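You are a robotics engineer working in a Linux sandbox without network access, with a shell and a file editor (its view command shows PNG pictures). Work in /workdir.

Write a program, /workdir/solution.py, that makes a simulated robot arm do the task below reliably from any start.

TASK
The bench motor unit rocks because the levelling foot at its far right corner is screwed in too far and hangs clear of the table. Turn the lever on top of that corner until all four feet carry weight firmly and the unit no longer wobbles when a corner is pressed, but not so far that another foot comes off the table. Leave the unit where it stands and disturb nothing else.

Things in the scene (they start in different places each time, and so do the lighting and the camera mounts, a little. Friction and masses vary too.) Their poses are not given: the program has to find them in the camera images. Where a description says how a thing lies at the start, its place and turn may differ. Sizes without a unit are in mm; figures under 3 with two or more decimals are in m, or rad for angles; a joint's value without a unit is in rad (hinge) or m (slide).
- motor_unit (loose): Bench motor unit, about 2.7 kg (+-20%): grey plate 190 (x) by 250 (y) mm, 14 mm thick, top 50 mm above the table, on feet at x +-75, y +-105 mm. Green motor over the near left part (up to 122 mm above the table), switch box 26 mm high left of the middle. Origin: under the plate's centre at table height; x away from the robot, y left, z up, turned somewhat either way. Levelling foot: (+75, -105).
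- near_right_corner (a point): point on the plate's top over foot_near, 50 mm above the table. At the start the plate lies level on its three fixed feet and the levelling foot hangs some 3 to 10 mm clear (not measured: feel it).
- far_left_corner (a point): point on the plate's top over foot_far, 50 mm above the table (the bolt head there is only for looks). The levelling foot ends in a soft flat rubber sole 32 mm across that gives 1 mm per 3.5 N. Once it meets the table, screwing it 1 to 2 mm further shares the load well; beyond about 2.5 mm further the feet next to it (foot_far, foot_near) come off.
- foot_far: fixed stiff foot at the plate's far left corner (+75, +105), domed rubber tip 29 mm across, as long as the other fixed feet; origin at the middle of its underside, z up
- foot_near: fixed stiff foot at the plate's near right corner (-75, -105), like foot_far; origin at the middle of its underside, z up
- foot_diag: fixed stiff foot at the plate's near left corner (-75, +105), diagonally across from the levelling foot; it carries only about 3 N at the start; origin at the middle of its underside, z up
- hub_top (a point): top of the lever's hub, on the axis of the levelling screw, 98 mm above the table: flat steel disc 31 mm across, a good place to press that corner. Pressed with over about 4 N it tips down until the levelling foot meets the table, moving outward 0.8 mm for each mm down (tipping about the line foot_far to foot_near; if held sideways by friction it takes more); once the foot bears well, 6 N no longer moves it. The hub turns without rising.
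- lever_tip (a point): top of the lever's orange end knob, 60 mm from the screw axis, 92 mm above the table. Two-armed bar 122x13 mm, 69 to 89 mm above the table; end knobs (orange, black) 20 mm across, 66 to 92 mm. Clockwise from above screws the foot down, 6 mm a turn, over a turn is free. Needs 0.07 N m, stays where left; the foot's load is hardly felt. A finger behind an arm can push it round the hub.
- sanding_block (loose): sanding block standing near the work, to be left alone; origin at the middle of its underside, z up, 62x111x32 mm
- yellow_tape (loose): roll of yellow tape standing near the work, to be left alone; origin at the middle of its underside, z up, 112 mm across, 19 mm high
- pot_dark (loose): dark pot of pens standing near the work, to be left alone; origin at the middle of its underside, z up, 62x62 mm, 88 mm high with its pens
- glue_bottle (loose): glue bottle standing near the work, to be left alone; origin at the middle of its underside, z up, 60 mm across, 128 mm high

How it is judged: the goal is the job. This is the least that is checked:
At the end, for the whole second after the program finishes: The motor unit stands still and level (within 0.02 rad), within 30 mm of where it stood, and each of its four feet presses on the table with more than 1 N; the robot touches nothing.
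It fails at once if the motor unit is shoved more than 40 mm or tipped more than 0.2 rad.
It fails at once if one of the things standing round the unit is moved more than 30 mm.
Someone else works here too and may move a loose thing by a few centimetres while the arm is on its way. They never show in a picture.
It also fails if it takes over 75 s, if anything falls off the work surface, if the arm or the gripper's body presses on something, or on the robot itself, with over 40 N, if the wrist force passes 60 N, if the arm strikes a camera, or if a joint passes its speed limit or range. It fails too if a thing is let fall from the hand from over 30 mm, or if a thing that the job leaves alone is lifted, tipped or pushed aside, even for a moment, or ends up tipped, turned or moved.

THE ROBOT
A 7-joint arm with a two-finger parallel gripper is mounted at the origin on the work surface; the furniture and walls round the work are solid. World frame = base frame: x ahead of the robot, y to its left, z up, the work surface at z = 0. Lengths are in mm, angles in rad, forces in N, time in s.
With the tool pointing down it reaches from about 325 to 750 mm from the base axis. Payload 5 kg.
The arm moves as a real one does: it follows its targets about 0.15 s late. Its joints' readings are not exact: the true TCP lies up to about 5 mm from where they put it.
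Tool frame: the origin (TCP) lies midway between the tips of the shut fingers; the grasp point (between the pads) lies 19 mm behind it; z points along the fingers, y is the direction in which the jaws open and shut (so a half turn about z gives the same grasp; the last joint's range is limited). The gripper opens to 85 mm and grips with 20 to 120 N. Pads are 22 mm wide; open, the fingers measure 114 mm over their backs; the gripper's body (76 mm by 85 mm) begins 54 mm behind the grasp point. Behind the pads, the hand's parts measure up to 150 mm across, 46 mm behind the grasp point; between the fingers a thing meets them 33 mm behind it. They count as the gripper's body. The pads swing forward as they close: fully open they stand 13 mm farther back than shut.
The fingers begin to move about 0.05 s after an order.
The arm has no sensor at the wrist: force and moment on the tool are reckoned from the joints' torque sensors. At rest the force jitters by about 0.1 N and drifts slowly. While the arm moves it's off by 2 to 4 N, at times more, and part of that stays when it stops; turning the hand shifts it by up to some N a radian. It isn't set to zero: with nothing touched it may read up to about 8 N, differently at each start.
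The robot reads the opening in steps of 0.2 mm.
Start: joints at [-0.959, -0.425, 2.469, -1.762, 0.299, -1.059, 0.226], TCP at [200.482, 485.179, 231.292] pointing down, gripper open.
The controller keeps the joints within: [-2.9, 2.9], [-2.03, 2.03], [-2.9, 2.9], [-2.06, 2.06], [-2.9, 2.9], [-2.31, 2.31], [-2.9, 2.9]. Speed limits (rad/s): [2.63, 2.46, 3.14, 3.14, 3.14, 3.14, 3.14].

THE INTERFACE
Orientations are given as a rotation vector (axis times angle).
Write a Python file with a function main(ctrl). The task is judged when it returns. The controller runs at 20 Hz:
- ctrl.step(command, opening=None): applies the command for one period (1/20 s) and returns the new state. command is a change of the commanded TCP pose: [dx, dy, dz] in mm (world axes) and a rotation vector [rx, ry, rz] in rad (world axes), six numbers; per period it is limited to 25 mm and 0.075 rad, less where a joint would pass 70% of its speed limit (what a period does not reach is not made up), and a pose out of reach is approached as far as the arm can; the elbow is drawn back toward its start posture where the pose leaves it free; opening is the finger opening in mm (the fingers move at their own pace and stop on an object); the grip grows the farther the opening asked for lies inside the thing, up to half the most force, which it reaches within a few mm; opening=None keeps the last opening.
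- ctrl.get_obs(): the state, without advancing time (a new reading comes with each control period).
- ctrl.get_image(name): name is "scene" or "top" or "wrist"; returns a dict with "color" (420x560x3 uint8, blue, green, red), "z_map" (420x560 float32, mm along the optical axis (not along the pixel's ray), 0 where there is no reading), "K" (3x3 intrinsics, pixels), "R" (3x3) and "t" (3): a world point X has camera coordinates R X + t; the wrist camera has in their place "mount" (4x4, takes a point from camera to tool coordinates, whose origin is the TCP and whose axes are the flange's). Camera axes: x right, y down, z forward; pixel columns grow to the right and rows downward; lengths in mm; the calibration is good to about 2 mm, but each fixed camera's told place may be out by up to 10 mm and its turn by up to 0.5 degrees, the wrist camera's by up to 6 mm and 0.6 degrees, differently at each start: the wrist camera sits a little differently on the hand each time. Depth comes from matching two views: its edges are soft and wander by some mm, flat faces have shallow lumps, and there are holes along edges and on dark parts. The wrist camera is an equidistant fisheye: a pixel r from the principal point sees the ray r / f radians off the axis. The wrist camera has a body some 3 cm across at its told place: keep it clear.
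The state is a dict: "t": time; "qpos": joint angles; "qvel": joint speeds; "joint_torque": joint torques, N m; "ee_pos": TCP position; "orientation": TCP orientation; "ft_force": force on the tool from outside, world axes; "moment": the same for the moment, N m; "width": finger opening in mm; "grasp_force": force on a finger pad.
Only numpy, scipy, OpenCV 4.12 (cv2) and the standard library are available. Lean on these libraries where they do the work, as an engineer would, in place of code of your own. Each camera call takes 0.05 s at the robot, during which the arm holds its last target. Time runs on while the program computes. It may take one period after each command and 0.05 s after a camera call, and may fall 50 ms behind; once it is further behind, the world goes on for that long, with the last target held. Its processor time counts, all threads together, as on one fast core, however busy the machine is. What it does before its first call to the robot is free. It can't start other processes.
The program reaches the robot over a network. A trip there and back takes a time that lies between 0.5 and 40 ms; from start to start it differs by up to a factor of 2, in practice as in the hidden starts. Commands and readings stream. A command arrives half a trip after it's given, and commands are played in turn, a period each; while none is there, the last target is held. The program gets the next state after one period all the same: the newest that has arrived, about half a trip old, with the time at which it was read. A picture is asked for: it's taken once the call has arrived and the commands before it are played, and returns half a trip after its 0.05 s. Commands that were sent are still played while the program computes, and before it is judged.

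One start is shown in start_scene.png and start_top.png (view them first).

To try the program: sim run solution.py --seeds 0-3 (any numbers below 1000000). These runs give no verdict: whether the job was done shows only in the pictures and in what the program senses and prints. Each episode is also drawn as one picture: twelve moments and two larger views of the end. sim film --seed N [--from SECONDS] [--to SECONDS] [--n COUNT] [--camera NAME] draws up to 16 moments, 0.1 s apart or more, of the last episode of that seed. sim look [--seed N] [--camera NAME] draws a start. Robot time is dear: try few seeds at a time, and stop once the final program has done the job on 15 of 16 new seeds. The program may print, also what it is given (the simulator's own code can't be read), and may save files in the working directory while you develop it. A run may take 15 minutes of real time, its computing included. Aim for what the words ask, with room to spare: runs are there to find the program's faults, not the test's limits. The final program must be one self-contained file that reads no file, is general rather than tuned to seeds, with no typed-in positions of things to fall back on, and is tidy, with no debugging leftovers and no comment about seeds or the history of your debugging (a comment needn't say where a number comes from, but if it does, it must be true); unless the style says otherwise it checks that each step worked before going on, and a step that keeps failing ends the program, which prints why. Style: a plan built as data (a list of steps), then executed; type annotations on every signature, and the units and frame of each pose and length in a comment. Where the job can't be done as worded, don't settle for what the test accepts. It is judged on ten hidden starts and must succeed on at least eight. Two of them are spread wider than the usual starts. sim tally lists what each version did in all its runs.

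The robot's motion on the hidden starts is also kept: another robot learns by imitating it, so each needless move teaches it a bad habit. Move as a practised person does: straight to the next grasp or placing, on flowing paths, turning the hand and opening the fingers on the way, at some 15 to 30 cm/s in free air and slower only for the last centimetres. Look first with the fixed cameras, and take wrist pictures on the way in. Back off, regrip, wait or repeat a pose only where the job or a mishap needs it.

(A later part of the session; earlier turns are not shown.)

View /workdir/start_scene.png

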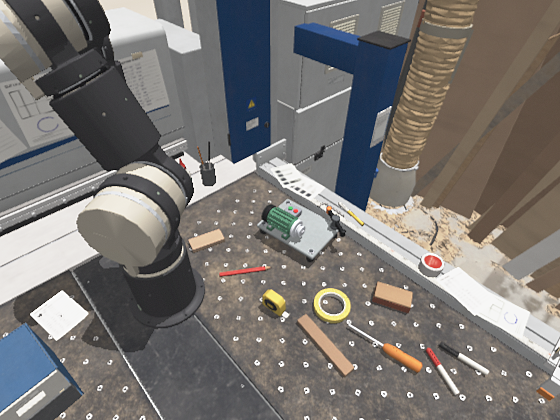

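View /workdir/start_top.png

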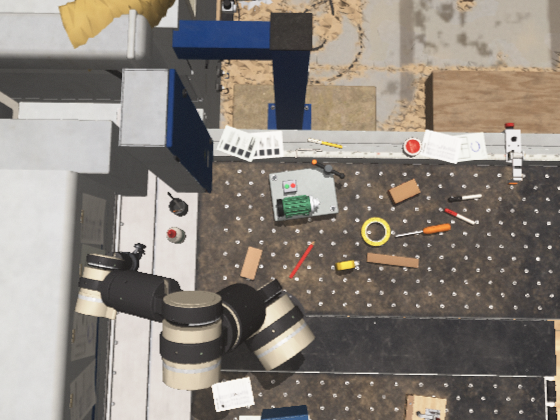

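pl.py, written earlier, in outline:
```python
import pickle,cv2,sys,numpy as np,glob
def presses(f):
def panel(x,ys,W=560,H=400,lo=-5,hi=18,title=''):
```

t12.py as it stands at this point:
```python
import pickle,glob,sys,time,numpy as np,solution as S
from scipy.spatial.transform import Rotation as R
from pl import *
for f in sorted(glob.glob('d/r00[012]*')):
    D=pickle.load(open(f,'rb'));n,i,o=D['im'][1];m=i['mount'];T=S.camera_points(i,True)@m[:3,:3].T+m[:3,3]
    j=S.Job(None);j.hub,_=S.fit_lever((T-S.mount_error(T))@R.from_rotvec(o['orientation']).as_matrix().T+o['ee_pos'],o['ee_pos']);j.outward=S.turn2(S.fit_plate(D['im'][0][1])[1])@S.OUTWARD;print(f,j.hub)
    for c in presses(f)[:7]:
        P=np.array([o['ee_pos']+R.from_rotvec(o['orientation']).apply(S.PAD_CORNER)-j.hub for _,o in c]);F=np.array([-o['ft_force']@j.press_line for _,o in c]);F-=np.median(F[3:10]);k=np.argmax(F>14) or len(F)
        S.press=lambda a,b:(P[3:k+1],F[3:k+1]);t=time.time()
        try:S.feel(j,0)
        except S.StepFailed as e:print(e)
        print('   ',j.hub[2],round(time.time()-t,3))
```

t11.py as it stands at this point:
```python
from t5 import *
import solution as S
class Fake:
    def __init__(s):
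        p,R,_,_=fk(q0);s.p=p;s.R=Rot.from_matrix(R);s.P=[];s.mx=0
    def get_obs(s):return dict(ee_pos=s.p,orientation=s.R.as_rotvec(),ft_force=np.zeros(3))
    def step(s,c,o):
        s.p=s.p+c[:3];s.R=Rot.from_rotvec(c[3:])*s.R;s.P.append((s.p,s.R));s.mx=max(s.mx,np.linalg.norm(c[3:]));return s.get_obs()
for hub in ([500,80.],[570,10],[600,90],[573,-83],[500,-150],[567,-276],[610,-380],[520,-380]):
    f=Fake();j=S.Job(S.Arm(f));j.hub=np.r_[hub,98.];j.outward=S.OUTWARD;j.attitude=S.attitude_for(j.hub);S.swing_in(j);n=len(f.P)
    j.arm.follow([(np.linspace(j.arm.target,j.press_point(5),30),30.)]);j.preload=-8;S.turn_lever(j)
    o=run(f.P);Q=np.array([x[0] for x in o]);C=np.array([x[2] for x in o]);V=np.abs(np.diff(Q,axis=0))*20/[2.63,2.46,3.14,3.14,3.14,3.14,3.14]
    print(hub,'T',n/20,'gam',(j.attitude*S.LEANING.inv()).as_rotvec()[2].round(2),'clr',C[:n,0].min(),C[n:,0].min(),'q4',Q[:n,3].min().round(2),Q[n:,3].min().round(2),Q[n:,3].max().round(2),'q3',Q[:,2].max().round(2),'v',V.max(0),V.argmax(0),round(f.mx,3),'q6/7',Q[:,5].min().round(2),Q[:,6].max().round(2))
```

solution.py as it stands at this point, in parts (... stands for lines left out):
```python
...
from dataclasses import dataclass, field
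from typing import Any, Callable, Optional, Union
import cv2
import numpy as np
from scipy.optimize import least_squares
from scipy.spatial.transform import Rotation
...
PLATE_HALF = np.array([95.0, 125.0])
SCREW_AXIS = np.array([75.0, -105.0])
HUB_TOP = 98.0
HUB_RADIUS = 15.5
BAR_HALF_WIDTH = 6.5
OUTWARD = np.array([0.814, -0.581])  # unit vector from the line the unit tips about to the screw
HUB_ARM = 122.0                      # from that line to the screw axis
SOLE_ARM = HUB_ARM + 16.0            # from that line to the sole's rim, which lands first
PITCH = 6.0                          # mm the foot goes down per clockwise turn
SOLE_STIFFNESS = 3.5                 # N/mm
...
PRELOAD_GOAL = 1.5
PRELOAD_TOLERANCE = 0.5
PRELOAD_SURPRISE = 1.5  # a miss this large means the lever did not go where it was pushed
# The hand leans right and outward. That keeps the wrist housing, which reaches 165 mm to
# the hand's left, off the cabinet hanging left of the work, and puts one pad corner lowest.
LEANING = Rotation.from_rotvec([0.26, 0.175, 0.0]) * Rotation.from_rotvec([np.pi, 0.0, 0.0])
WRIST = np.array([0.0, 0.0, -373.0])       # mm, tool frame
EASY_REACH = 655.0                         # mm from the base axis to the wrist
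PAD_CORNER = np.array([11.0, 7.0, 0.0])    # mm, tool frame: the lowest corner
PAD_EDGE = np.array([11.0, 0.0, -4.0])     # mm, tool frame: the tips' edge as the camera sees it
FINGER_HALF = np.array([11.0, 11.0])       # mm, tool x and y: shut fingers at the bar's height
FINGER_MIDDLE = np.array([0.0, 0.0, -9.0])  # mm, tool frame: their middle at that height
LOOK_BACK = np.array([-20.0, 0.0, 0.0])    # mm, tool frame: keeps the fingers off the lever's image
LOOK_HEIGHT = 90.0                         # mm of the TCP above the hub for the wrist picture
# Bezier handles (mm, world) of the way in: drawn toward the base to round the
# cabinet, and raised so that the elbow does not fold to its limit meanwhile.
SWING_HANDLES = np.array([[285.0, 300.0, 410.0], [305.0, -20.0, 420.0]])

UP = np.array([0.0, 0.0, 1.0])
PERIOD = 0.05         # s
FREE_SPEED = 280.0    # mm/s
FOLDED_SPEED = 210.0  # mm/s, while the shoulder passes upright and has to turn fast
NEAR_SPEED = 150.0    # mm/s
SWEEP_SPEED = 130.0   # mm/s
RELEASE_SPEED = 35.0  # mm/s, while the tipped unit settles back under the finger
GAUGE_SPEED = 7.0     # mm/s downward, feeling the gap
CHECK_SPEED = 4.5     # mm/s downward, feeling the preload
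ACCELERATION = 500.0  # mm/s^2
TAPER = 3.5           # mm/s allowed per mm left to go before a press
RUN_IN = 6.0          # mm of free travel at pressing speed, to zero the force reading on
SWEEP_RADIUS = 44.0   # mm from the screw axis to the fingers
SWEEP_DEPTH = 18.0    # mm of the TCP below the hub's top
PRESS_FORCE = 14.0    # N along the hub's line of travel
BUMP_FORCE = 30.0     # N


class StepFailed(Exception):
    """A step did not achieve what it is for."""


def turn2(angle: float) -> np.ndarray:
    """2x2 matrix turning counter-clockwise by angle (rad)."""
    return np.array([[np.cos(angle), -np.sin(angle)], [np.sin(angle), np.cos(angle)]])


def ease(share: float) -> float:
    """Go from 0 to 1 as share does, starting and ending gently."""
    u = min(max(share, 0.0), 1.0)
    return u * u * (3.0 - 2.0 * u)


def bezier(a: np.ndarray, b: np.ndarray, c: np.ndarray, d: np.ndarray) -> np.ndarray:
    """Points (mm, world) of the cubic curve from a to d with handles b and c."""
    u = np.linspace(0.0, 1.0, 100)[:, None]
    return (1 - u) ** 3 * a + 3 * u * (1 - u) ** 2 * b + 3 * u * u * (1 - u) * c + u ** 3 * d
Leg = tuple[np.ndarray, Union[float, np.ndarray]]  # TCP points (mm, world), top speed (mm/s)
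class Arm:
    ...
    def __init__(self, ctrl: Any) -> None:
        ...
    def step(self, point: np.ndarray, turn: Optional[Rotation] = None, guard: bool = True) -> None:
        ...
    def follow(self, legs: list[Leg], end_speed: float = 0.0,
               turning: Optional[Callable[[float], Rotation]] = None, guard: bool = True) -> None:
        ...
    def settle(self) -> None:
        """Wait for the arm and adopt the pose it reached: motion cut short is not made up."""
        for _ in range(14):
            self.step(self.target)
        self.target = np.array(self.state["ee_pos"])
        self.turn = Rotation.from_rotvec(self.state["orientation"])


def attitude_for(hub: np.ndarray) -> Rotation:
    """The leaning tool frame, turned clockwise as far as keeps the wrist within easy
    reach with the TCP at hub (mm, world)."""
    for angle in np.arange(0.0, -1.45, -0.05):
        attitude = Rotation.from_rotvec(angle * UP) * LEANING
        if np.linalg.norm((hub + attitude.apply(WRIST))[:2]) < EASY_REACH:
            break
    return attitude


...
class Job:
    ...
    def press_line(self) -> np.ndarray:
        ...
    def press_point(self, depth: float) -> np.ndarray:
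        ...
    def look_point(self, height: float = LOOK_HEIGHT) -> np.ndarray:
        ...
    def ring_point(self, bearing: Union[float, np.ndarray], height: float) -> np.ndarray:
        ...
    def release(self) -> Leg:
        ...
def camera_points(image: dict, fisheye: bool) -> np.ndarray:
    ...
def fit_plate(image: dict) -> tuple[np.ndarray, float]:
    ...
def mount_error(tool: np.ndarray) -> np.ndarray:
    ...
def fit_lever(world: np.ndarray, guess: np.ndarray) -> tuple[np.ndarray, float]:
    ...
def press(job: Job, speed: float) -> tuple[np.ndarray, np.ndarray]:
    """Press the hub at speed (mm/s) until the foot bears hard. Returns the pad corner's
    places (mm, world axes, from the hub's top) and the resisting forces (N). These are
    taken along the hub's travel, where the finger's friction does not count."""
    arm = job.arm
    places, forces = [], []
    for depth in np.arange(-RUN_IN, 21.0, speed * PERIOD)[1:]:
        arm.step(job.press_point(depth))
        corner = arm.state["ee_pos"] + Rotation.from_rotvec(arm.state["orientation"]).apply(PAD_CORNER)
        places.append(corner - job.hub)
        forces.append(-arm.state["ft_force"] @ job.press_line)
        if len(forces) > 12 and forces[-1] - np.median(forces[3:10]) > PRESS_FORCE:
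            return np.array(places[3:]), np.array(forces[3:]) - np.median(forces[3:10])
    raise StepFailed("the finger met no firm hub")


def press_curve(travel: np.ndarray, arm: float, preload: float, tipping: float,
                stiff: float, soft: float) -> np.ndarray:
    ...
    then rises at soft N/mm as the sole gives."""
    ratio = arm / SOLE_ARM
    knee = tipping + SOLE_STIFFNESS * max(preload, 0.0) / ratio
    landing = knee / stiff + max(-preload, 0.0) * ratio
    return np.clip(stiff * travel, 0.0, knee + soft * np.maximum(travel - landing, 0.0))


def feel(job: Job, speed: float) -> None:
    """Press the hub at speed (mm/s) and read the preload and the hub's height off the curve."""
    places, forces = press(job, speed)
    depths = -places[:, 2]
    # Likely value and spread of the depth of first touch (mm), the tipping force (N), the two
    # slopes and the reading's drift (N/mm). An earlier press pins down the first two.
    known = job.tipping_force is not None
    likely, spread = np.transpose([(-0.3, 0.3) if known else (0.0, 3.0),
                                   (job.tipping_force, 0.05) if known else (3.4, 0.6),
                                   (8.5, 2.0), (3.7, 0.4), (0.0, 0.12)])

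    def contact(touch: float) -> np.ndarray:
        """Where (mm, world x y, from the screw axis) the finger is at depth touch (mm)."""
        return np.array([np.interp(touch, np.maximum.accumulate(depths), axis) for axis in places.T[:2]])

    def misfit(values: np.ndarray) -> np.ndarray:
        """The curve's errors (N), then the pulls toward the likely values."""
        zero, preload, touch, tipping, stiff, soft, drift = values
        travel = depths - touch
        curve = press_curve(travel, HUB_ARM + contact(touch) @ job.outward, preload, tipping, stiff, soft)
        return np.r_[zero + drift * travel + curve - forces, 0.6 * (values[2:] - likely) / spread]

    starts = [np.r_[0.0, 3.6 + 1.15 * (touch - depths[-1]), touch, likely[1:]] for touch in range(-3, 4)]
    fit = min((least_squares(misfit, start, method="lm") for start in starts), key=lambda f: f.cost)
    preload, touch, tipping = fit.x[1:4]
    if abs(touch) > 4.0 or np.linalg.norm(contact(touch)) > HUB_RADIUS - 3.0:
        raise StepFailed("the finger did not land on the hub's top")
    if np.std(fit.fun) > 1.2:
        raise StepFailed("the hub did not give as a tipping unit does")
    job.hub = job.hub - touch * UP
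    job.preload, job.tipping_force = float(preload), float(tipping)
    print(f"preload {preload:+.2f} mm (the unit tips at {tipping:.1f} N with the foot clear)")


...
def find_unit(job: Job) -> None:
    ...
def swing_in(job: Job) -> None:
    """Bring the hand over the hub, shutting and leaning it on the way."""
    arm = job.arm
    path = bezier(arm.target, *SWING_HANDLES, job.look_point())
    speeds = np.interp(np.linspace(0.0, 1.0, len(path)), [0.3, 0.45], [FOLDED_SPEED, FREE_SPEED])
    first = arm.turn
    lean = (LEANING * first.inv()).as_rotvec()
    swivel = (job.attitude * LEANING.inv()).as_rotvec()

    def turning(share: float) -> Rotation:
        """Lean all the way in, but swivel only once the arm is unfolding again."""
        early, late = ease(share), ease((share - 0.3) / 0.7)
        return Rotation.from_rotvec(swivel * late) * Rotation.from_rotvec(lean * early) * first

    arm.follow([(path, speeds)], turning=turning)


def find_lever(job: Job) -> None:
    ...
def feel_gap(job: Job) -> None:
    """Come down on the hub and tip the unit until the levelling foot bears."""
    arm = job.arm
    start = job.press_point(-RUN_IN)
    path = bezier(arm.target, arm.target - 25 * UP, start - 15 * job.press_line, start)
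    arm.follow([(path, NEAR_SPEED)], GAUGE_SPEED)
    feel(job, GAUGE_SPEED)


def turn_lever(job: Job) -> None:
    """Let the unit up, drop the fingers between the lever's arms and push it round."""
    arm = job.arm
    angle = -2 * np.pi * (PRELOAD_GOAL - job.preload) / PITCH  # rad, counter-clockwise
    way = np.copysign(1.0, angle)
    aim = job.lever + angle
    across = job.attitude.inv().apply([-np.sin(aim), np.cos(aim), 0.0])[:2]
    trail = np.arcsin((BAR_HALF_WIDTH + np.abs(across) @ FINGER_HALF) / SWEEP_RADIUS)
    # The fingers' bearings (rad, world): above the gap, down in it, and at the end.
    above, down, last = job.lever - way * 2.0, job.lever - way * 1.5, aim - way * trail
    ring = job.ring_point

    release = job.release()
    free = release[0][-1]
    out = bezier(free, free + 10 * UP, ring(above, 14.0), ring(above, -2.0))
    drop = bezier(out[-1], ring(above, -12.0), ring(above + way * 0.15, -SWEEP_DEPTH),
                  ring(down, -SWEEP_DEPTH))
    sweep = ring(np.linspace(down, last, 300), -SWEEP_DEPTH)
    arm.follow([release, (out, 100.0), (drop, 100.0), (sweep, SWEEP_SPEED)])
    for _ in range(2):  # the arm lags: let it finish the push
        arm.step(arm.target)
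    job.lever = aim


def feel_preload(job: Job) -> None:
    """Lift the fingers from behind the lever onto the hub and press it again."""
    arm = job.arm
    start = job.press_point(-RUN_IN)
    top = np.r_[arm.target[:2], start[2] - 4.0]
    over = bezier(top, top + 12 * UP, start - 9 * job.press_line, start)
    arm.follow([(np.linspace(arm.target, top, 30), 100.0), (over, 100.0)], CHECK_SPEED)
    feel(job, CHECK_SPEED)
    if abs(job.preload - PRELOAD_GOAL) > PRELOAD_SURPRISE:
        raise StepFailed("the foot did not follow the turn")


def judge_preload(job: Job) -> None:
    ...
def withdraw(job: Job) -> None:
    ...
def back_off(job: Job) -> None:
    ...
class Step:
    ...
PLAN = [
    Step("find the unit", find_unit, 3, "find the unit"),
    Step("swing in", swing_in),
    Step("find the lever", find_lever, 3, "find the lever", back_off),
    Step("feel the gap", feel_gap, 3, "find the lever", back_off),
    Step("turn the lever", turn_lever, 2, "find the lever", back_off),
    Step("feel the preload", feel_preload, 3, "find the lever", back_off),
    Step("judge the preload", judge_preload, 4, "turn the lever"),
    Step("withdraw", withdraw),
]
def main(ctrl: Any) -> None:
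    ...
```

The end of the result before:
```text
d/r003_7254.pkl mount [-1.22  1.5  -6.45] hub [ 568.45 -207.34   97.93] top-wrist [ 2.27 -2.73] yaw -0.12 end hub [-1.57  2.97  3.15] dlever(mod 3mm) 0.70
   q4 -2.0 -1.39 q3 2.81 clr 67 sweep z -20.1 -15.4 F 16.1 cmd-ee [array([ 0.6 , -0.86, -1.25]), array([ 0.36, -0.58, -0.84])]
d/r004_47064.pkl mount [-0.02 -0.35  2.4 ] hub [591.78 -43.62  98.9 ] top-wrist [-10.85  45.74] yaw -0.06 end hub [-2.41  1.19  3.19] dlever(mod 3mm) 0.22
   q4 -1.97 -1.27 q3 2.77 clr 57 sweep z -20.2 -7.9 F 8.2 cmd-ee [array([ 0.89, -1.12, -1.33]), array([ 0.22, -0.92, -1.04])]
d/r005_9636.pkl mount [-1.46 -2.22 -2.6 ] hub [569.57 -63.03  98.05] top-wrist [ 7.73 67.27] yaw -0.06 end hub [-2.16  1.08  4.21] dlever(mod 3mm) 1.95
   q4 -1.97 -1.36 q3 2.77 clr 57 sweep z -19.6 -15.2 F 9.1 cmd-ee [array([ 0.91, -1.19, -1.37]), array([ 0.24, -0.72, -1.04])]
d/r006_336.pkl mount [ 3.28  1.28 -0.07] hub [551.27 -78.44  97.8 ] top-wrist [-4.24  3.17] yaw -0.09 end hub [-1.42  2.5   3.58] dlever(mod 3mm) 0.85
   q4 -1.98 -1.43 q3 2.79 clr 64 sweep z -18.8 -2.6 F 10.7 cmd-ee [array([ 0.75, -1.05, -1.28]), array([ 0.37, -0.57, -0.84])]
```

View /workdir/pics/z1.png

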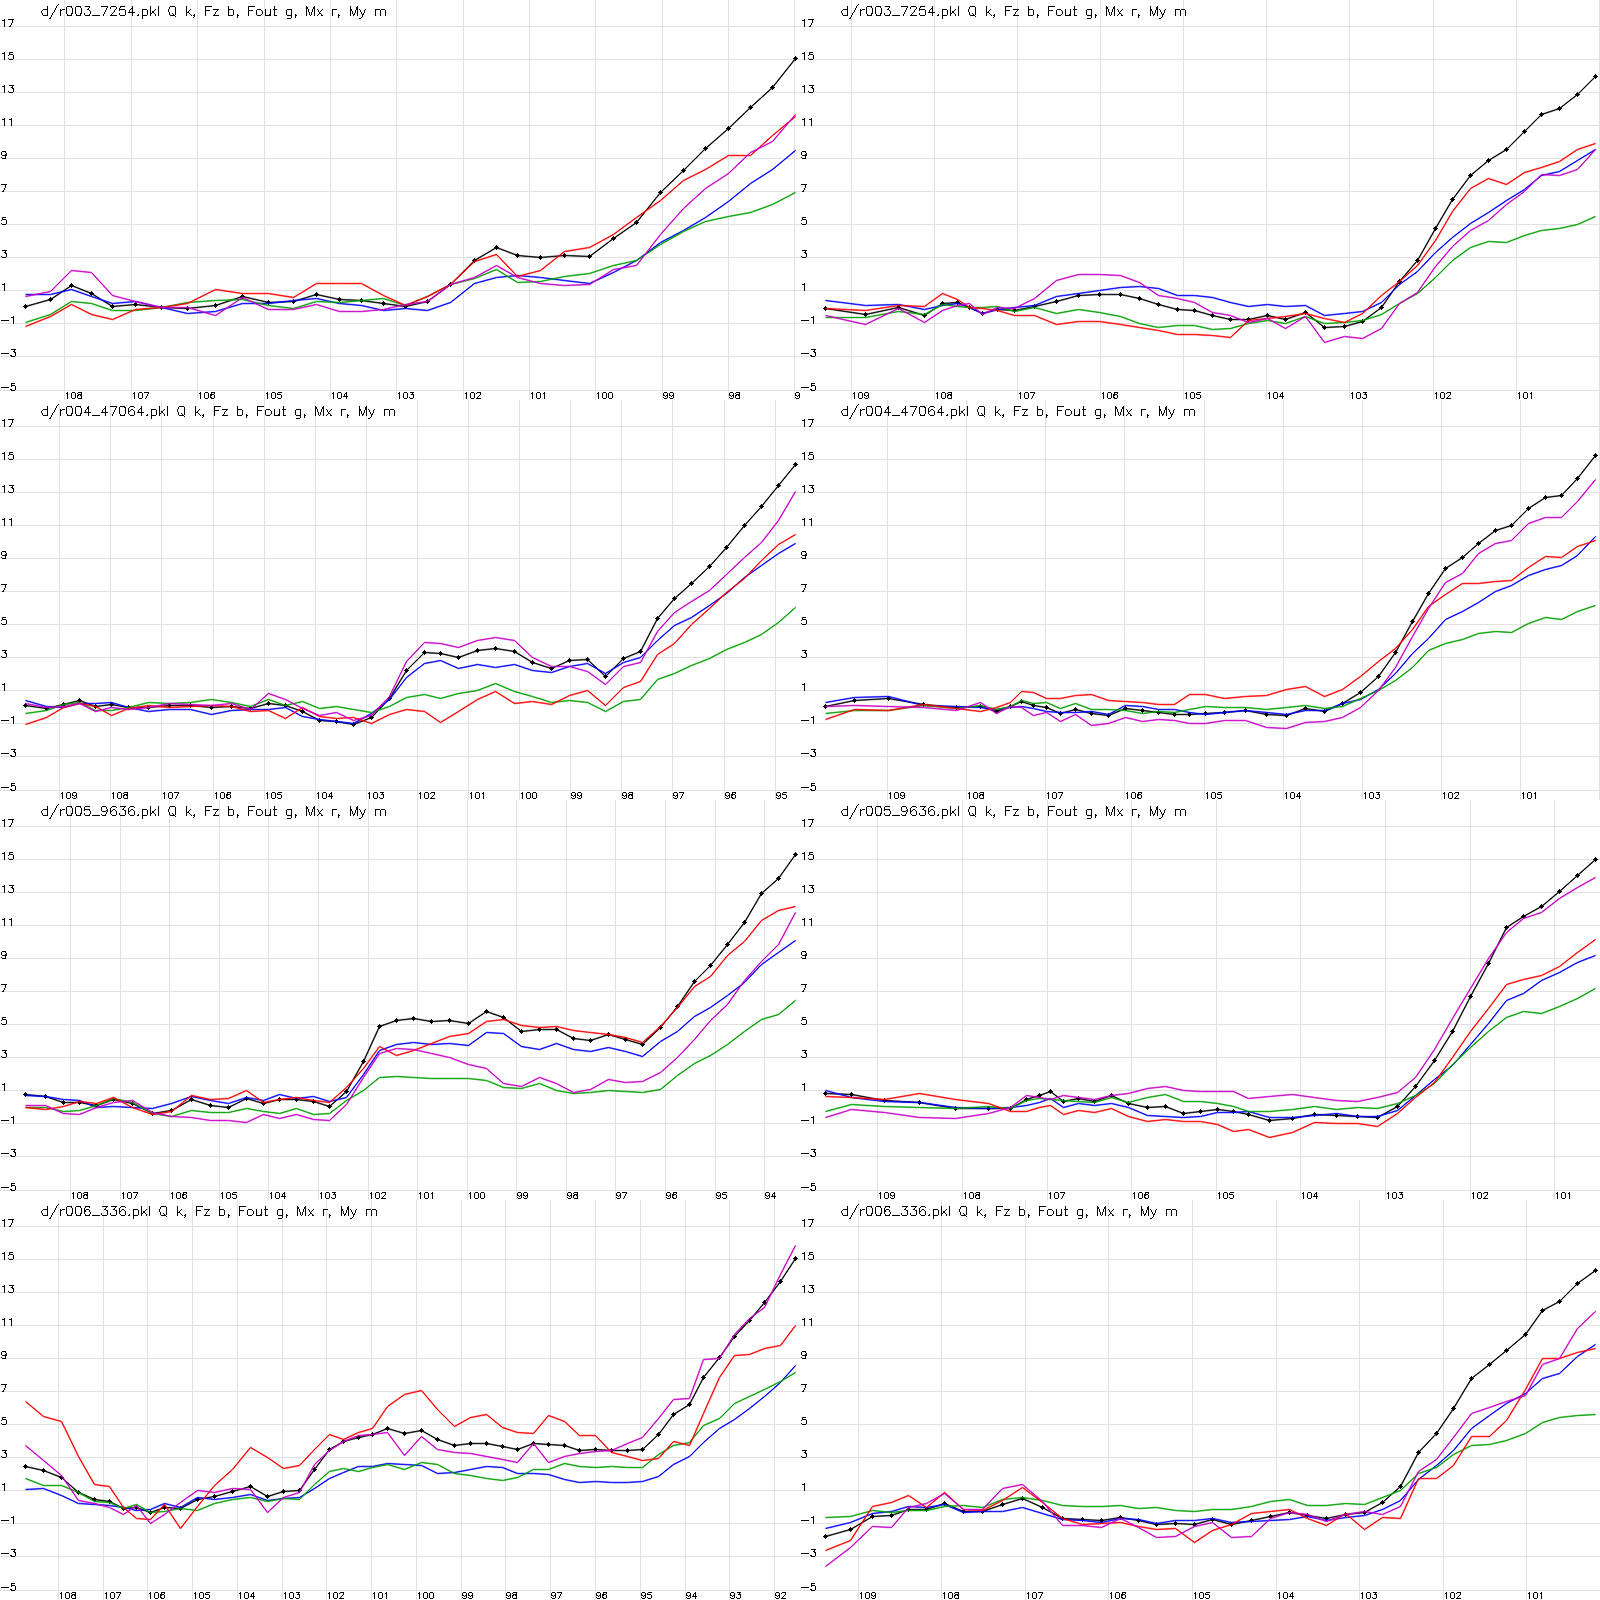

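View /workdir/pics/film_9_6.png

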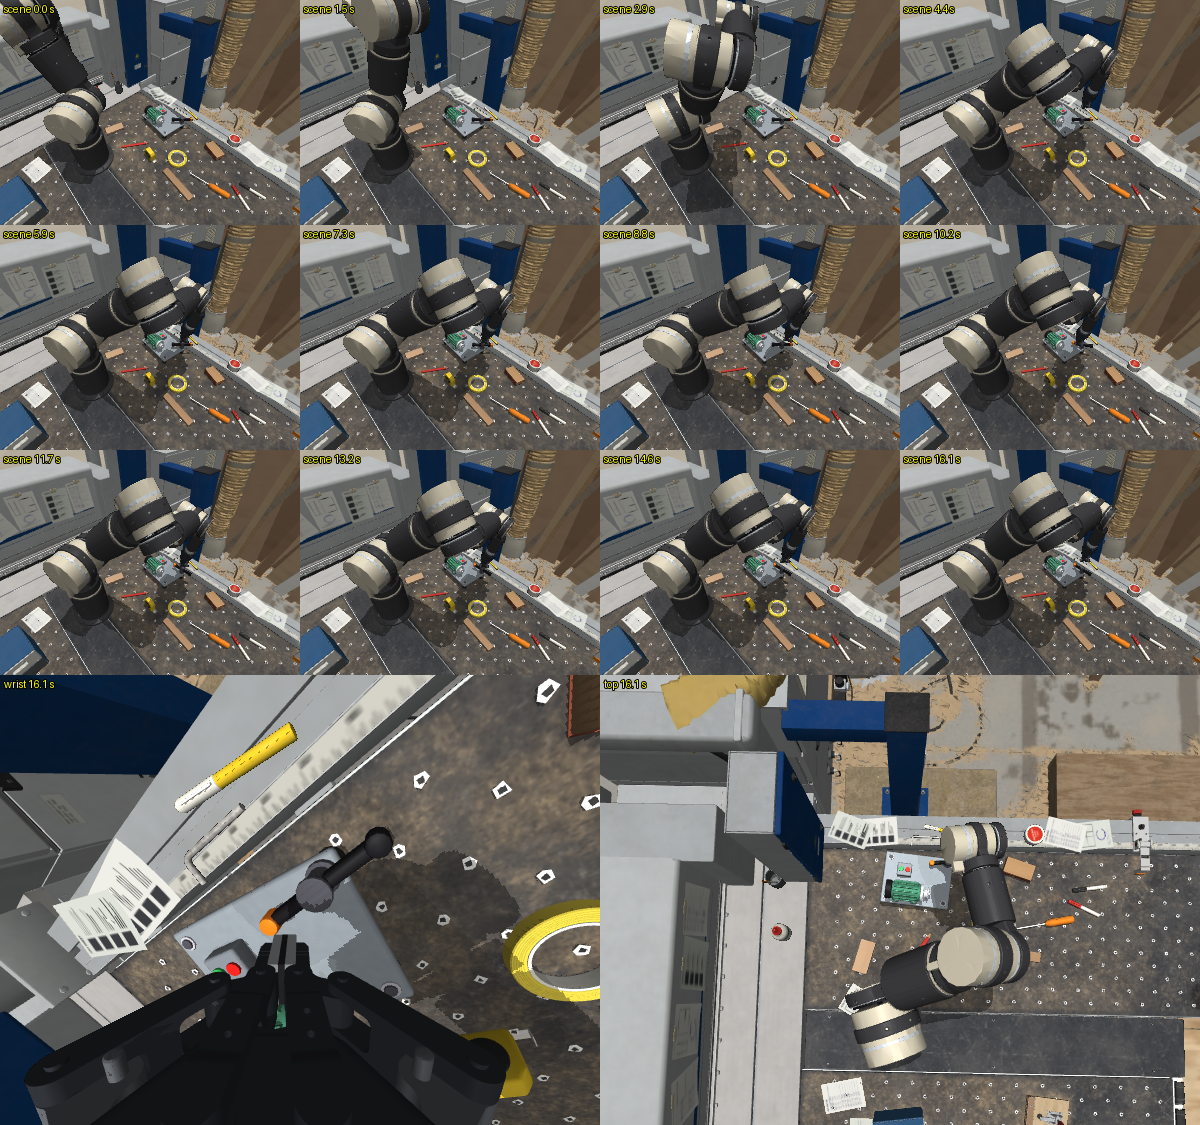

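```bash
cd /workdir; cat > t14.py <<'E'
import pickle,glob,sys,numpy as np,solution as S,cv2
from scipy.spatial.transform import Rotation as R
from pl import *
np.set_printoptions(precision=1,suppress=True,linewidth=200)
ims=[]
for f in sys.argv[1:]:
    D=pickle.load(open(f,'rb'));L=D['log'];n,i,o=D['im'][1]
    m=i['mount'];T=S.camera_points(i,True)@m[:3,:3].T+m[:3,3];W=(T-S.mount_error(T))@R.from_rotvec(o['orientation']).as_matrix().T+o['ee_pos']
    k=cv2.morphologyEx((np.abs(W[...,2]-50)<4).astype('u1'),cv2.MORPH_OPEN,np.ones((5,5)));_,l,st,_=cv2.connectedComponentsWithStats(k)
    r=cv2.minAreaRect(W[l==1+st[1:,4].argmax()][:,:2].astype('f4'));print(f,r,np.degrees(S.fit_plate(D['im'][0][1])[1]));ims.append(i['color'])
    if 'r003' in f:
        for t,p,o in L[::3]:
            if t[1]=='turn_lever':print(o['ee_pos'],o['ft_force']-L[0][2]['ft_force'])
sheet(ims,2)
E
python3 t14.py d/r00[3-6]*; sim film --seed 7 --from 0 --to 4.5 --n 16 --camera top
```

View /workdir/pics/z.png

```text
d/r003_7254.pkl ((504.86029052734375, -94.40078735351562), (249.8424072265625, 189.9776153564453), 83.83658599853516) -6.875493541569846
[ 565.3 -195.7   96.7] [-6.5  0.5 10.7]
[ 565.5 -195.8   96.3] [-6.7 -1.4 10.9]
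[ 564.  -194.2   98.9] [-1.2 -4.9  5.9]
[ 562.6 -192.4  104.3] [ 0.4 -2.9 -0.8]
[ 565.8 -187.4  109.8] [-0.6 -3.7  0.6]
[ 573.3 -173.2  110.1] [ 0.  -4.2  1.2]
[ 580.5 -161.6  102.6] [ 1.  -3.1 -0.6]
[ 583.2 -161.5   89.2] [-0.4 -2.5  0. ]
[ 592.9 -168.9   81.2] [-0.3 -2.6  0.5]
[ 603.9 -178.6   79. ] [ 0.2 -2.2  0.5]
[ 610.4 -194.6   78.5] [ 0.1 -3.9 -0. ]
[ 608.5 -211.6   77.8] [ 1.6  2.4 -0.4]
[ 599.1 -230.    79. ] [ 2.3 -0.4 -0.6]
[ 582.7 -243.    80.4] [ 4.  -2.5 -0.8]
[ 564.2 -247.5   81.3] [ 3.9 -4.2 -1.4]
[ 546.1 -243.6   81.6] [ 4.8 -4.2  0.6]
[ 531.2 -233.1   81.8] [ 3.6 -6.2 -0.6]
[ 523.3 -217.1   82.2] [ 0.9 -5.7 -0.9]
[ 523.9 -199.    82.5] [ 0.1 -5.3  0.1]
[ 533.  -178.3   82. ] [  1.8 -13.2   9.2]
d/r004_47064.pkl ((518.7669067382812, 61.8619384765625), (248.13006591796875, 188.82835388183594), 88.5186767578125) -3.437746770784904
d/r005_9636.pkl ((497.75628662109375, 43.105552673339844), (247.8143768310547, 189.2734832763672), 88.03677368164062) -3.437746770784904
d/r006_336.pkl ((494.2525634765625, 29.437789916992188), (246.28382873535156, 167.94056701660156), 85.23555755615234) -5.156620156177375
picture: /workdir/pics/part_0_7.png
```

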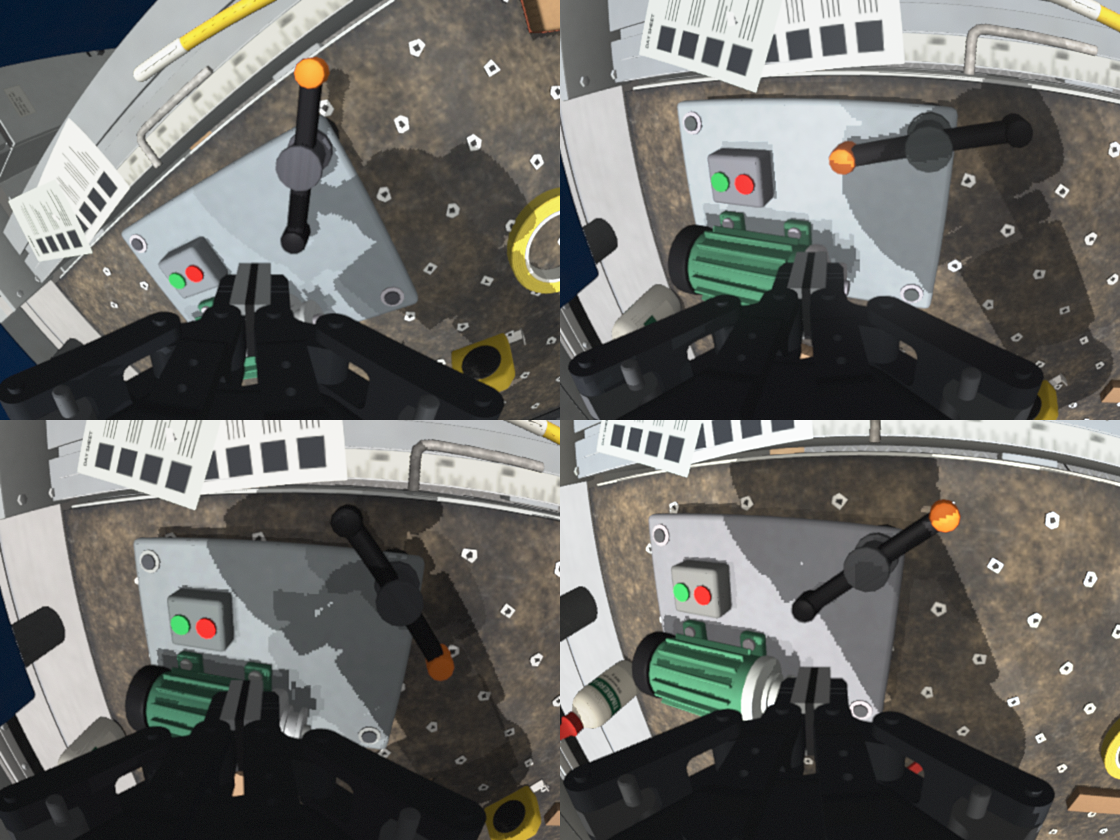

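View /workdir/pics/part_0_7.png

```bash
cd /workdir; python3 - <<'E'
import pickle,glob,numpy as np
np.set_printoptions(precision=1,suppress=True,linewidth=200)
L=pickle.load(open(glob.glob('d/r003*')[0],'rb'))['log']
k=max(i for i,l in enumerate(L) if l[0][1]=='turn_lever')
for t,p,o in L[k-6:k+14]:print(t[1],round(o['t'],2),p,o['ee_pos'],o['ft_force']-L[0][2]['ft_force'])
for f in sorted(glob.glob('d/r00[3-6]*')):
  L=pickle.load(open(f,'rb'))['log'];k=max(i for i,l in enumerate(L) if l[0][1]=='turn_lever')
  print(f,np.array([o['ft_force'][2]-L[0][2]['ft_force'][2] for t,p,o in L[:k+14] if t[1] in('turn_lever','feel_preload','main')][8:]))
E
sim film --seed 6 --from 10.4 --to 12 --n 12 --camera wrist
```

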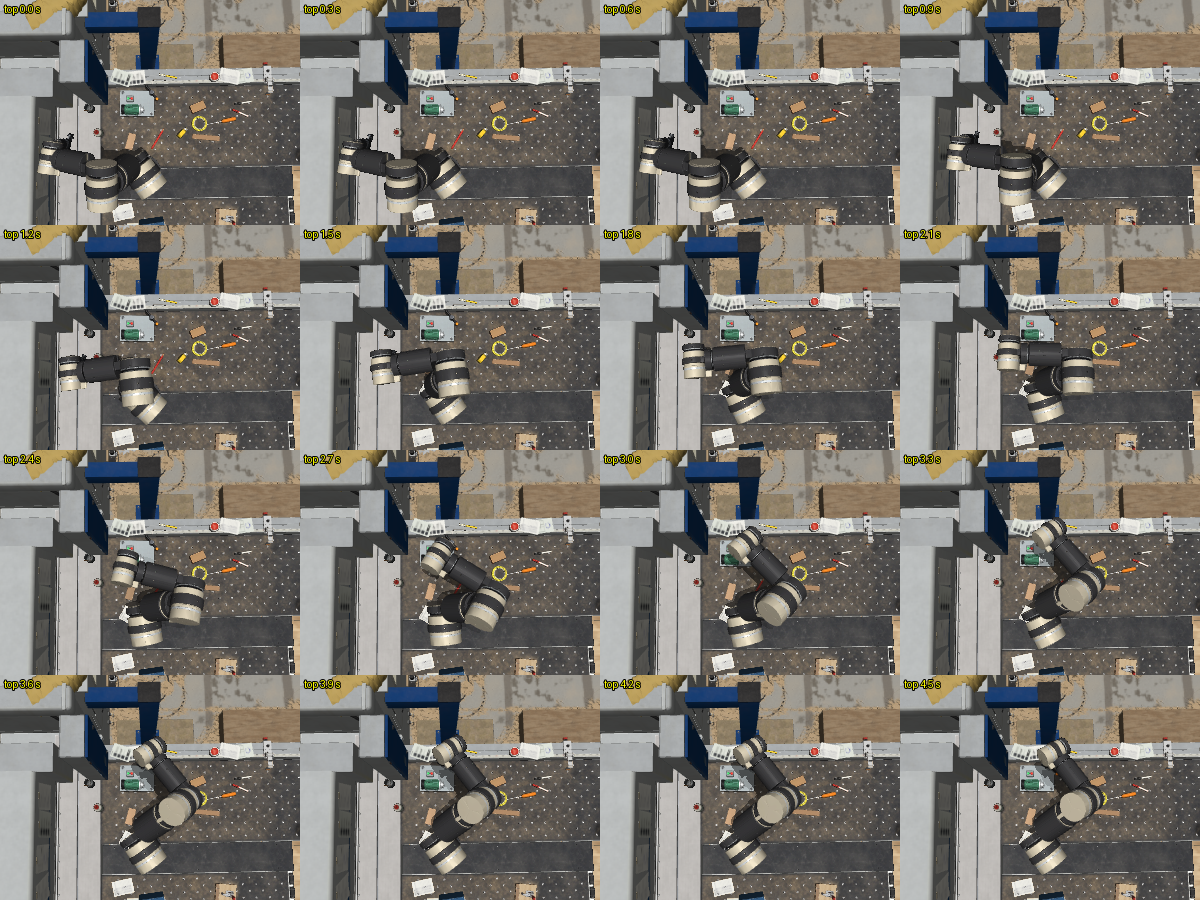

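```text
turn_lever 10.01 [ 529.6 -179.5   80.6] [ 522.5 -205.4   82.5] [ 1.2 -5.5 -0.4]
turn_lever 10.06 [ 533.3 -174.3   80.6] [ 523.9 -199.    82.5] [ 0.1 -5.3  0.1]
turn_lever 10.11 [ 537.1 -170.3   80.6] [ 526.2 -192.1   82.5] [-2.5 -7.7  3.8]
turn_lever 10.16 [ 540.3 -167.6   80.6] [ 529.5 -185.2   82.3] [  0.8 -11.3   7.1]
turn_lever 10.21 [ 542.8 -165.8   80.6] [ 533.  -178.3   82. ] [  1.8 -13.2   9.2]
turn_lever 10.26 [ 544.3 -164.8   80.6] [ 536.5 -172.7   81.6] [  1.3 -12.9   7.9]
turn_lever 10.31 [ 544.9 -164.5   80.6] [ 539.9 -168.3   81.3] [ -0.5 -11.    7.3]
main 10.36 [ 544.9 -164.5   80.6] [ 542.5 -164.9   80.9] [ -1.  -11.3   6.5]
main 10.41 [ 544.9 -164.5   80.6] [ 544.  -162.7   80.5] [ -1.9 -10.6   5.7]
feel_preload 10.46 [ 544.9 -164.5   81.3] [ 544.4 -161.3   80.1] [-2.  -5.3  1.4]
feel_preload 10.51 [ 544.9 -164.5   83. ] [ 544.5 -161.1   79.9] [-1.8 -4.5  1.7]
feel_preload 10.56 [ 544.9 -164.5   86. ] [ 544.4 -161.6   80. ] [-1.5 -2.9  0.9]
feel_preload 10.61 [ 544.9 -164.5   90.1] [ 544.3 -162.4   80.7] [-1.1 -3.2  0. ]
feel_preload 10.66 [ 544.9 -164.5   94.9] [ 544.3 -163.    82.5] [-1.2 -3.5  0.1]
feel_preload 10.71 [ 544.9 -164.5   99.8] [ 544.2 -163.1   85.4] [-1.3 -3.6  0.1]
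feel_preload 10.76 [ 544.9 -164.5  104.7] [ 544.4 -163.3   89.4] [-1.8 -3.5 -0.7]
feel_preload 10.81 [ 545.5 -165.9  109.2] [ 544.7 -163.7   94.3] [ 0.2 -3.3 -1.3]
feel_preload 10.86 [ 547.  -169.3  112.3] [ 545.  -164.4   99.6] [-0.5 -3.  -0. ]
feel_preload 10.91 [ 548.6 -173.   113.7] [ 545.6 -165.9  105. ] [-1.3 -3.8 -1. ]
feel_preload 10.96 [ 550.2 -176.2  114.3] [ 546.8 -168.6  110. ] [-0.9 -2.5 -0.9]
d/r003_7254.pkl [ 2.1  0.4 -0.8 -0.7 -0.4  0.6  0.6 -0.3  1.2  0.1  0.9 -0.6 -0.6  0.3  0.  -0.4  0.2  0.5  0.  -0.5  0.5  0.3 -0.1 -0.  -0.4 -0.5 -0.4 -0.5 -2.1 -0.6 -2.2 -0.4 -0.8 -1.4 -1.7 -1.4 -0.7  0.7  0.6
 -0.4 -0.3 -0.6 -0.7 -0.9 -0.9 -0.6 -0.4  0.1  3.8  7.1  9.2  7.9  7.3  6.5  5.7  1.4  1.7  0.9  0.   0.1  0.1 -0.7 -1.3 -0.  -1.  -0.9]
d/r004_47064.pkl [ 3.   0.8  1.6  0.5 -0.4 -0.8 -1.  -0.1  0.5  1.2  1.   0.4  0.4  0.6  0.3  0.6  1.4  0.9  0.8  0.6  0.   1.4  1.3  0.3  0.1  0.4  1.   1.2  1.9 -0.3  0.7 -0.3  0.4  1.4  0.4  0.2  0.6  0.4 -1.
 -0.   0.6  1.5  0.6  0.6  1.4  1.7  2.9  3.8  2.3  1.4  0.9  0.4  1.3  2.9  2.3  1.8  1.6  2.   0.4  1.9  2.7  3.3  2.3  2.7  2.9  1.9  2.2  1.6  1.4  0.  -0.1  1.   0.2 -0.3 -1.1 -1.4 -0.9 -1.4
  0.7  0.8  1.  -0.8 -2.3 -2.6 -0.3 -0.2  0.4 -0.3]
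d/r005_9636.pkl [ 2.4  2.3  1.7  0.6 -1.5 -1.9 -1.7 -1.9 -0.  -0.3  0.1  0.3  0.8  1.2  0.8  0.6 -0.3  0.1 -2.1 -1.8 -1.5 -0.6  0.2 -1.3 -0.6 -0.3 -0.7 -0.8 -0.5  0.2  1.   2.   1.3  0.6  1.2  0.9 -0.   0.7 -0.3
 -0.5 -0.6 -0.5 -0.5 -0.6 -1.5 -1.9 -1.8 -0.5 -0.5 -0.6 -0.6 -0.4 -1.1 -1.3 -0.1  1.9  1.1  2.6  3.6  1.8  1.2 -0.7 -1.3 -0.1 -0.1  1.6  1.6  1.3  1.4  0.8  0.8  1.3  0.3  0.6  1.7  0.9  1.   1.3
 -0.1 -0.7 -0.7 -1.4 -1.7 -1.5 -1.7 -1.2 -1.6 -1.9 -1.2  0.2 -0.3 -1.8 -2.8 -2.9 -1.1 -0.4  0.5  0.2]
d/r006_336.pkl [ 1.8  1.6  1.2  0.8  1.6 -1.  -0.7 -0.7 -0.1  0.5  0.7  1.1  0.3  1.   1.1  0.1 -0.1  0.5  1.1  0.7  2.   0.7  1.5  1.5  1.4  0.1 -0.  -0.1 -0.2  0.5  0.6 -0.1 -0.4 -0.9 -0.1 -0.9 -1.6 -1.3 -0.6
 -0.9 -1.   0.7 -0.9 -0.6  0.1 -0.2 -0.4 -0.5  0.9  0.9  2.4  3.6  2.8  2.   1.5  0.8  0.1 -0.4  2.2  1.4  0.9  1.3  1.5 -0.2 -1.2  0.1  0.9 -0.   1.6  1.5  2.1  1.7  1.1  0.6  0.4  0.6 -1.7  0.4
 -1.7 -0.9 -0.5  0.3  0.5 -0.1 -0.6 -0.6 -1.5 -0.7 -0.1  1.6  1.6  1.7  1.4  4.9  3.5  1.6  0.4 -0.5 -0.5 -0.2  0.7  1.5  1.8  1.8  2.  -0.6 -2.4 -2.8 -2.7 -1.4 -1.  -1.4 -1.  -1.  -0.3]
picture: /workdir/pics/part_1_6.png
```

View /workdir/pics/part_1_6.png

```bash
cd /workdir; cat > t15.py <<'E'
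import pickle,glob,numpy as np,solution as S,cv2
from pl import sheet
Ps=[]
for f in sorted(glob.glob('d/r00[3-6]*')):
    D=pickle.load(open(f,'rb'));n,i,o=D['im'][1];m=i['mount'];T=S.camera_points(i,True)@m[:3,:3].T+m[:3,3];T=T-S.mount_error(T)
    z=i['z_map'];flat=(cv2.dilate(z,np.ones((5,5)))-cv2.erode(z,np.ones((5,5))))<8
    Ps.append(T[flat&(T[...,2]<2)&(z>0)])
P=np.vstack(Ps)
for z in range(0,-90,-5):
    m=P[(P[:,2]<z)&(P[:,2]>z-5)]
    if len(m)>10:print(z,np.percentile(np.abs(m[:,1]),99.5).round(1),np.percentile(m[:,0],99).round(1))
P=np.vstack([P*[a,b,1] for a in(1,-1) for b in (1,-1)]);W=S.LEANING.apply(P);c=S.LEANING.apply(S.FINGER_MIDDLE)[:2]
for depth in (18,22,25,28,31):
  out=[]
  for a in np.arange(0,6.28,.3):
    h=c+44*np.array([np.cos(a),np.sin(a)]);dr=np.maximum(np.linalg.norm(W[:,:2]-h,axis=1)-15.5,0);dz=np.maximum(W[:,2]-depth,0);out.append(np.percentile(np.hypot(dr,dz),.02))
  print(depth,np.round(min(out),1))
E
python3 t15.py
```

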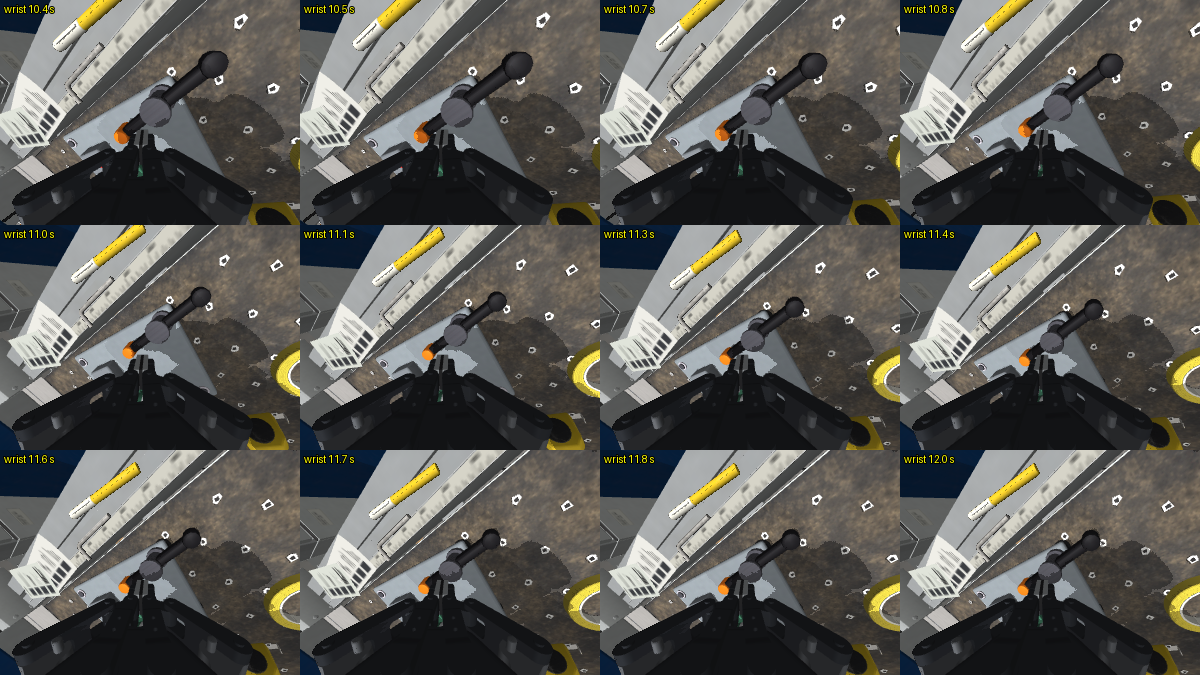

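```text
-5 11.0 11.7
-10 12.1 11.7
-15 12.5 11.6
-20 12.1 11.7
-25 12.5 11.8
-30 6.0 11.7
-35 5.9 12.2
-40 20.6 14.2
-45 30.8 14.1
-50 34.9 14.0
-55 38.7 13.0
-60 43.1 16.7
-65 46.2 17.8
-70 50.5 17.9
-75 54.8 18.0
-80 56.8 18.1
-85 59.5 18.3
18 11.4
22 11.2
25 10.3
28 7.5
31 4.7
```

```bash
cd /workdir; python3 - <<'E'
s=open('solution.py').read()
def rep(a,b):
    global s
    assert a in s,a
    s=s.replace(a,b)
rep("SWEEP_DEPTH = 18.0    # mm of the TCP below the hub's top","SWEEP_DEPTH = 25.0    # mm of the TCP below the hub's top: the flank pushes, not the tapered tip")
rep('''FINGER_HALF = np.array([11.0, 11.0])       # mm, tool x and y: shut fingers at the bar's height
FINGER_MIDDLE = np.array([0.0, 0.0, -9.0])  # mm, tool frame: their middle at that height
LOOK_BACK = np.array([-20.0,''','''FINGER_HALF = np.array([11.0, 12.0])       # mm, tool x and y: shut fingers at the bar's height
FINGER_MIDDLE = np.array([0, 0, -10.0])    # mm, tool frame: their middle at that height
LOOK_BACK = np.array([-30.0,''')
rep('''        for _ in range(14):
            self.step(self.target)''','''        for _ in range(14):
            self.step(self.target, guard=False)''')
rep('''def feel(job: Job, speed: float) -> None:
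    """Press the hub at speed (mm/s) and read the preload and the hub's height off the curve."""''','''def feel(job: Job, speed: float, height_doubt: float) -> None:
    """Press the hub at speed (mm/s) and read the preload and the hub's height off the curve;
    so far that height is known to about height_doubt (mm)."""''')
rep('''    # slopes and the reading's drift (N/mm). An earlier press pins down the first two.
    known = job.tipping_force is not None
    likely, spread = np.transpose([(-0.3, 0.3) if known else (0.0, 3.0),
                                   (job.tipping_force, 0.05) if known else (3.4, 0.6),
                                   (8.5, 2.0), (3.7, 0.4), (0.0, 0.12)])
''','''    # slopes and the reading's drift (N/mm). The tipping force shows only while the foot is clear.
    tips_at = (3.4, 0.6) if job.tipping_force is None else (job.tipping_force, 0.05)
    likely, spread = np.transpose([(-0.3, height_doubt), tips_at, (8.5, 2.0), (3.7, 0.4), (0.0, 0.12)])
''')
rep("feel(job, GAUGE_SPEED)","feel(job, GAUGE_SPEED, height_doubt=3.0)");rep("feel(job, CHECK_SPEED)","feel(job, CHECK_SPEED, height_doubt=0.3)")
rep('''    starts = [np.r_[0.0, 3.6 + 1.15 * (touch - depths[-1]), touch, likely[1:]] for touch in range(-3, 4)]
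''','''    give = PRESS_FORCE / SOLE_STIFFNESS  # mm, about how far the sole gives under the press
    starts = [np.r_[0.0, give - (depths[-1] - touch) * SOLE_ARM / HUB_ARM, touch, likely[1:]]
              for touch in range(-3, 4)]
''')
rep('''    arm = job.arm
    start = job.press_point(-RUN_IN)
    path = bezier(arm.target, arm.target - 25 * UP, start - 15 * job.press_line, start)
    arm.follow([(path, NEAR_SPEED)], GAUGE_SPEED)
''','''    arm = job.arm
    if wrist_reach(job.hub, job.attitude) > EASY_REACH + 25.0:  # the unit was moved outward
        job.attitude = attitude_for(job.hub)
    first, attitude = arm.turn, job.attitude
    start = job.press_point(-RUN_IN)
    path = bezier(arm.target, arm.target - 25 * UP, start - 15 * job.press_line, start)
    arm.follow([(path, NEAR_SPEED)], GAUGE_SPEED, lambda share: blend(first, attitude, share))
''')
rep('''def ease(share: float) -> float:
    """Go from 0 to 1 as share does, starting and ending gently."""
    u = min(max(share, 0.0), 1.0)
    return u * u * (3.0 - 2.0 * u)
''','''def blend(first: Rotation, last: Rotation, share: float) -> Rotation:
    """Turn from first to last as share goes from 0 to 1, starting and ending gently."""
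    u = min(max(share, 0.0), 1.0)
    return Rotation.from_rotvec((last * first.inv()).as_rotvec() * u * u * (3.0 - 2.0 * u)) * first
''')
rep('''    lean = (LEANING * first.inv()).as_rotvec()
    swivel = (job.attitude * LEANING.inv()).as_rotvec()
''','')
rep('''        early, late = ease(share), ease((share - 0.3) / 0.7)
        return Rotation.from_rotvec(swivel * late) * Rotation.from_rotvec(lean * early) * first
''','''        swivel = blend(LEANING, job.attitude, (share - 0.3) / 0.7) * LEANING.inv()
        return swivel * blend(first, LEANING, share)
''')
rep('''def attitude_for(''','''def wrist_reach(hub: np.ndarray, attitude: Rotation) -> float:
    """From the base axis to the wrist (mm), with the tool frame at hub (mm, world) and attitude."""
    return float(np.linalg.norm((hub + attitude.apply(WRIST))[:2]))


def attitude_for(''')
rep("np.linalg.norm((hub + attitude.apply(WRIST))[:2]) < EASY_REACH","wrist_reach(hub, attitude) < EASY_REACH")
rep("ring(above, -12.0), ring(above + way","ring(above, -16.0), ring(above + way")
open('solution.py','w').write(s)
fault='''
_fl=fit_lever;_n=[0];_feel=feel;_k=[0]
def fit_lever(w,g):
    h,l=_fl(w,g);_n[0]+=1
    return (h+[-25,-22,0] if _n[0]==1 else h),l
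def feel(job,speed,height_doubt):
    _feel(job,speed,height_doubt);_k[0]+=1
    if _k[0]==1: job.preload-=1.3
'''
open('fault.py','w').write(s+fault+open('wrap.txt').read())
E
sed -i 's/S.feel(j,0)/S.feel(j,0,3. if j.tipping_force is None else .3)/' t12.py; python3 t12.py | grep preload; python3 t11.py | tail -3
cat solution.py wrap.txt > dev.py; sim run dev.py --seeds 6-6; sim run fault.py --seeds 8-8
```

```text
preload -7.18 mm (the unit tips at 3.0 N with the foot clear)
preload +1.43 mm (the unit tips at 3.0 N with the foot clear)
preload -2.87 mm (the unit tips at 2.4 N with the foot clear)
preload +1.72 mm (the unit tips at 2.4 N with the foot clear)
preload -7.70 mm (the unit tips at 3.3 N with the foot clear)
preload -1.93 mm (the unit tips at 3.3 N with the foot clear)
preload -0.31 mm (the unit tips at 3.3 N with the foot clear)
preload +1.03 mm (the unit tips at 3.3 N with the foot clear)
preload +1.96 mm (the unit tips at 3.3 N with the foot clear)
preload +2.61 mm (the unit tips at 3.3 N with the foot clear)
preload +4.43 mm (the unit tips at 3.3 N with the foot clear)
[567, -276] T 4.05 gam -0.95 clr 71 396 q4 -1.99 -1.72 -1.32 q3 2.86 v [0.28 0.5  0.47 0.19 0.28 0.18 0.33] [ 61  13  59 178  12  14  13] 0.058 q6/7 -1.57 1.04
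[610, -380] T 4.45 gam -1.4 clr 71 473 q4 -1.99 -1.5 -1.01 q3 2.86 v [0.26 0.49 0.45 0.23 0.28 0.18 0.32] [ 38  13  61 187  12  14  13] 0.065 q6/7 -1.6 1.33
[520, -380] T 4.3 gam -1.25 clr 78 484 q4 -2.01 -1.71 -1.31 q3 2.89 v [0.28 0.5  0.44 0.19 0.28 0.18 0.32] [ 39  13  63 184  12  14  13] 0.063 q6/7 -1.59 1.15
seed 6: ran (16.14 s, 0.12 s of it while the program computed)
  peaks (forces smoothed over 0.04 s; joint_speed as a share of its limit): {'wrist_N': 13.39, 'joint_speed': 0.55}
  printed:
    preload -2.33 mm (the unit tips at 3.1 N with the foot clear)
    preload +1.71 mm (the unit tips at 3.1 N with the foot clear)
    done: the unit stands on all four feet
    /workdir/d/r007_6729.pkl
seed 6 drawn, picture: /workdir/pics/film_10_6.png
1 run
seed 8: ran (33.32 s, 0.12 s of it while the program computed)
  peaks (forces smoothed over 0.04 s; joint_speed as a share of its limit): {'wrist_N': 13.47, 'joint_speed': 0.55}
  printed:
    feel the gap: the finger met no firm hub
    preload -7.17 mm (the unit tips at 3.9 N with the foot clear)
    preload +2.51 mm (the unit tips at 3.9 N with the foot clear)
    judge the preload: the preload is 2.51 mm, not 1.5 mm
    preload +1.25 mm (the unit tips at 3.9 N with the foot clear)
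    done: the unit stands on all four feet
    /workdir/d/r008_3839.pkl
seed 8 drawn, picture: /workdir/pics/film_11_8.png
1 run
```

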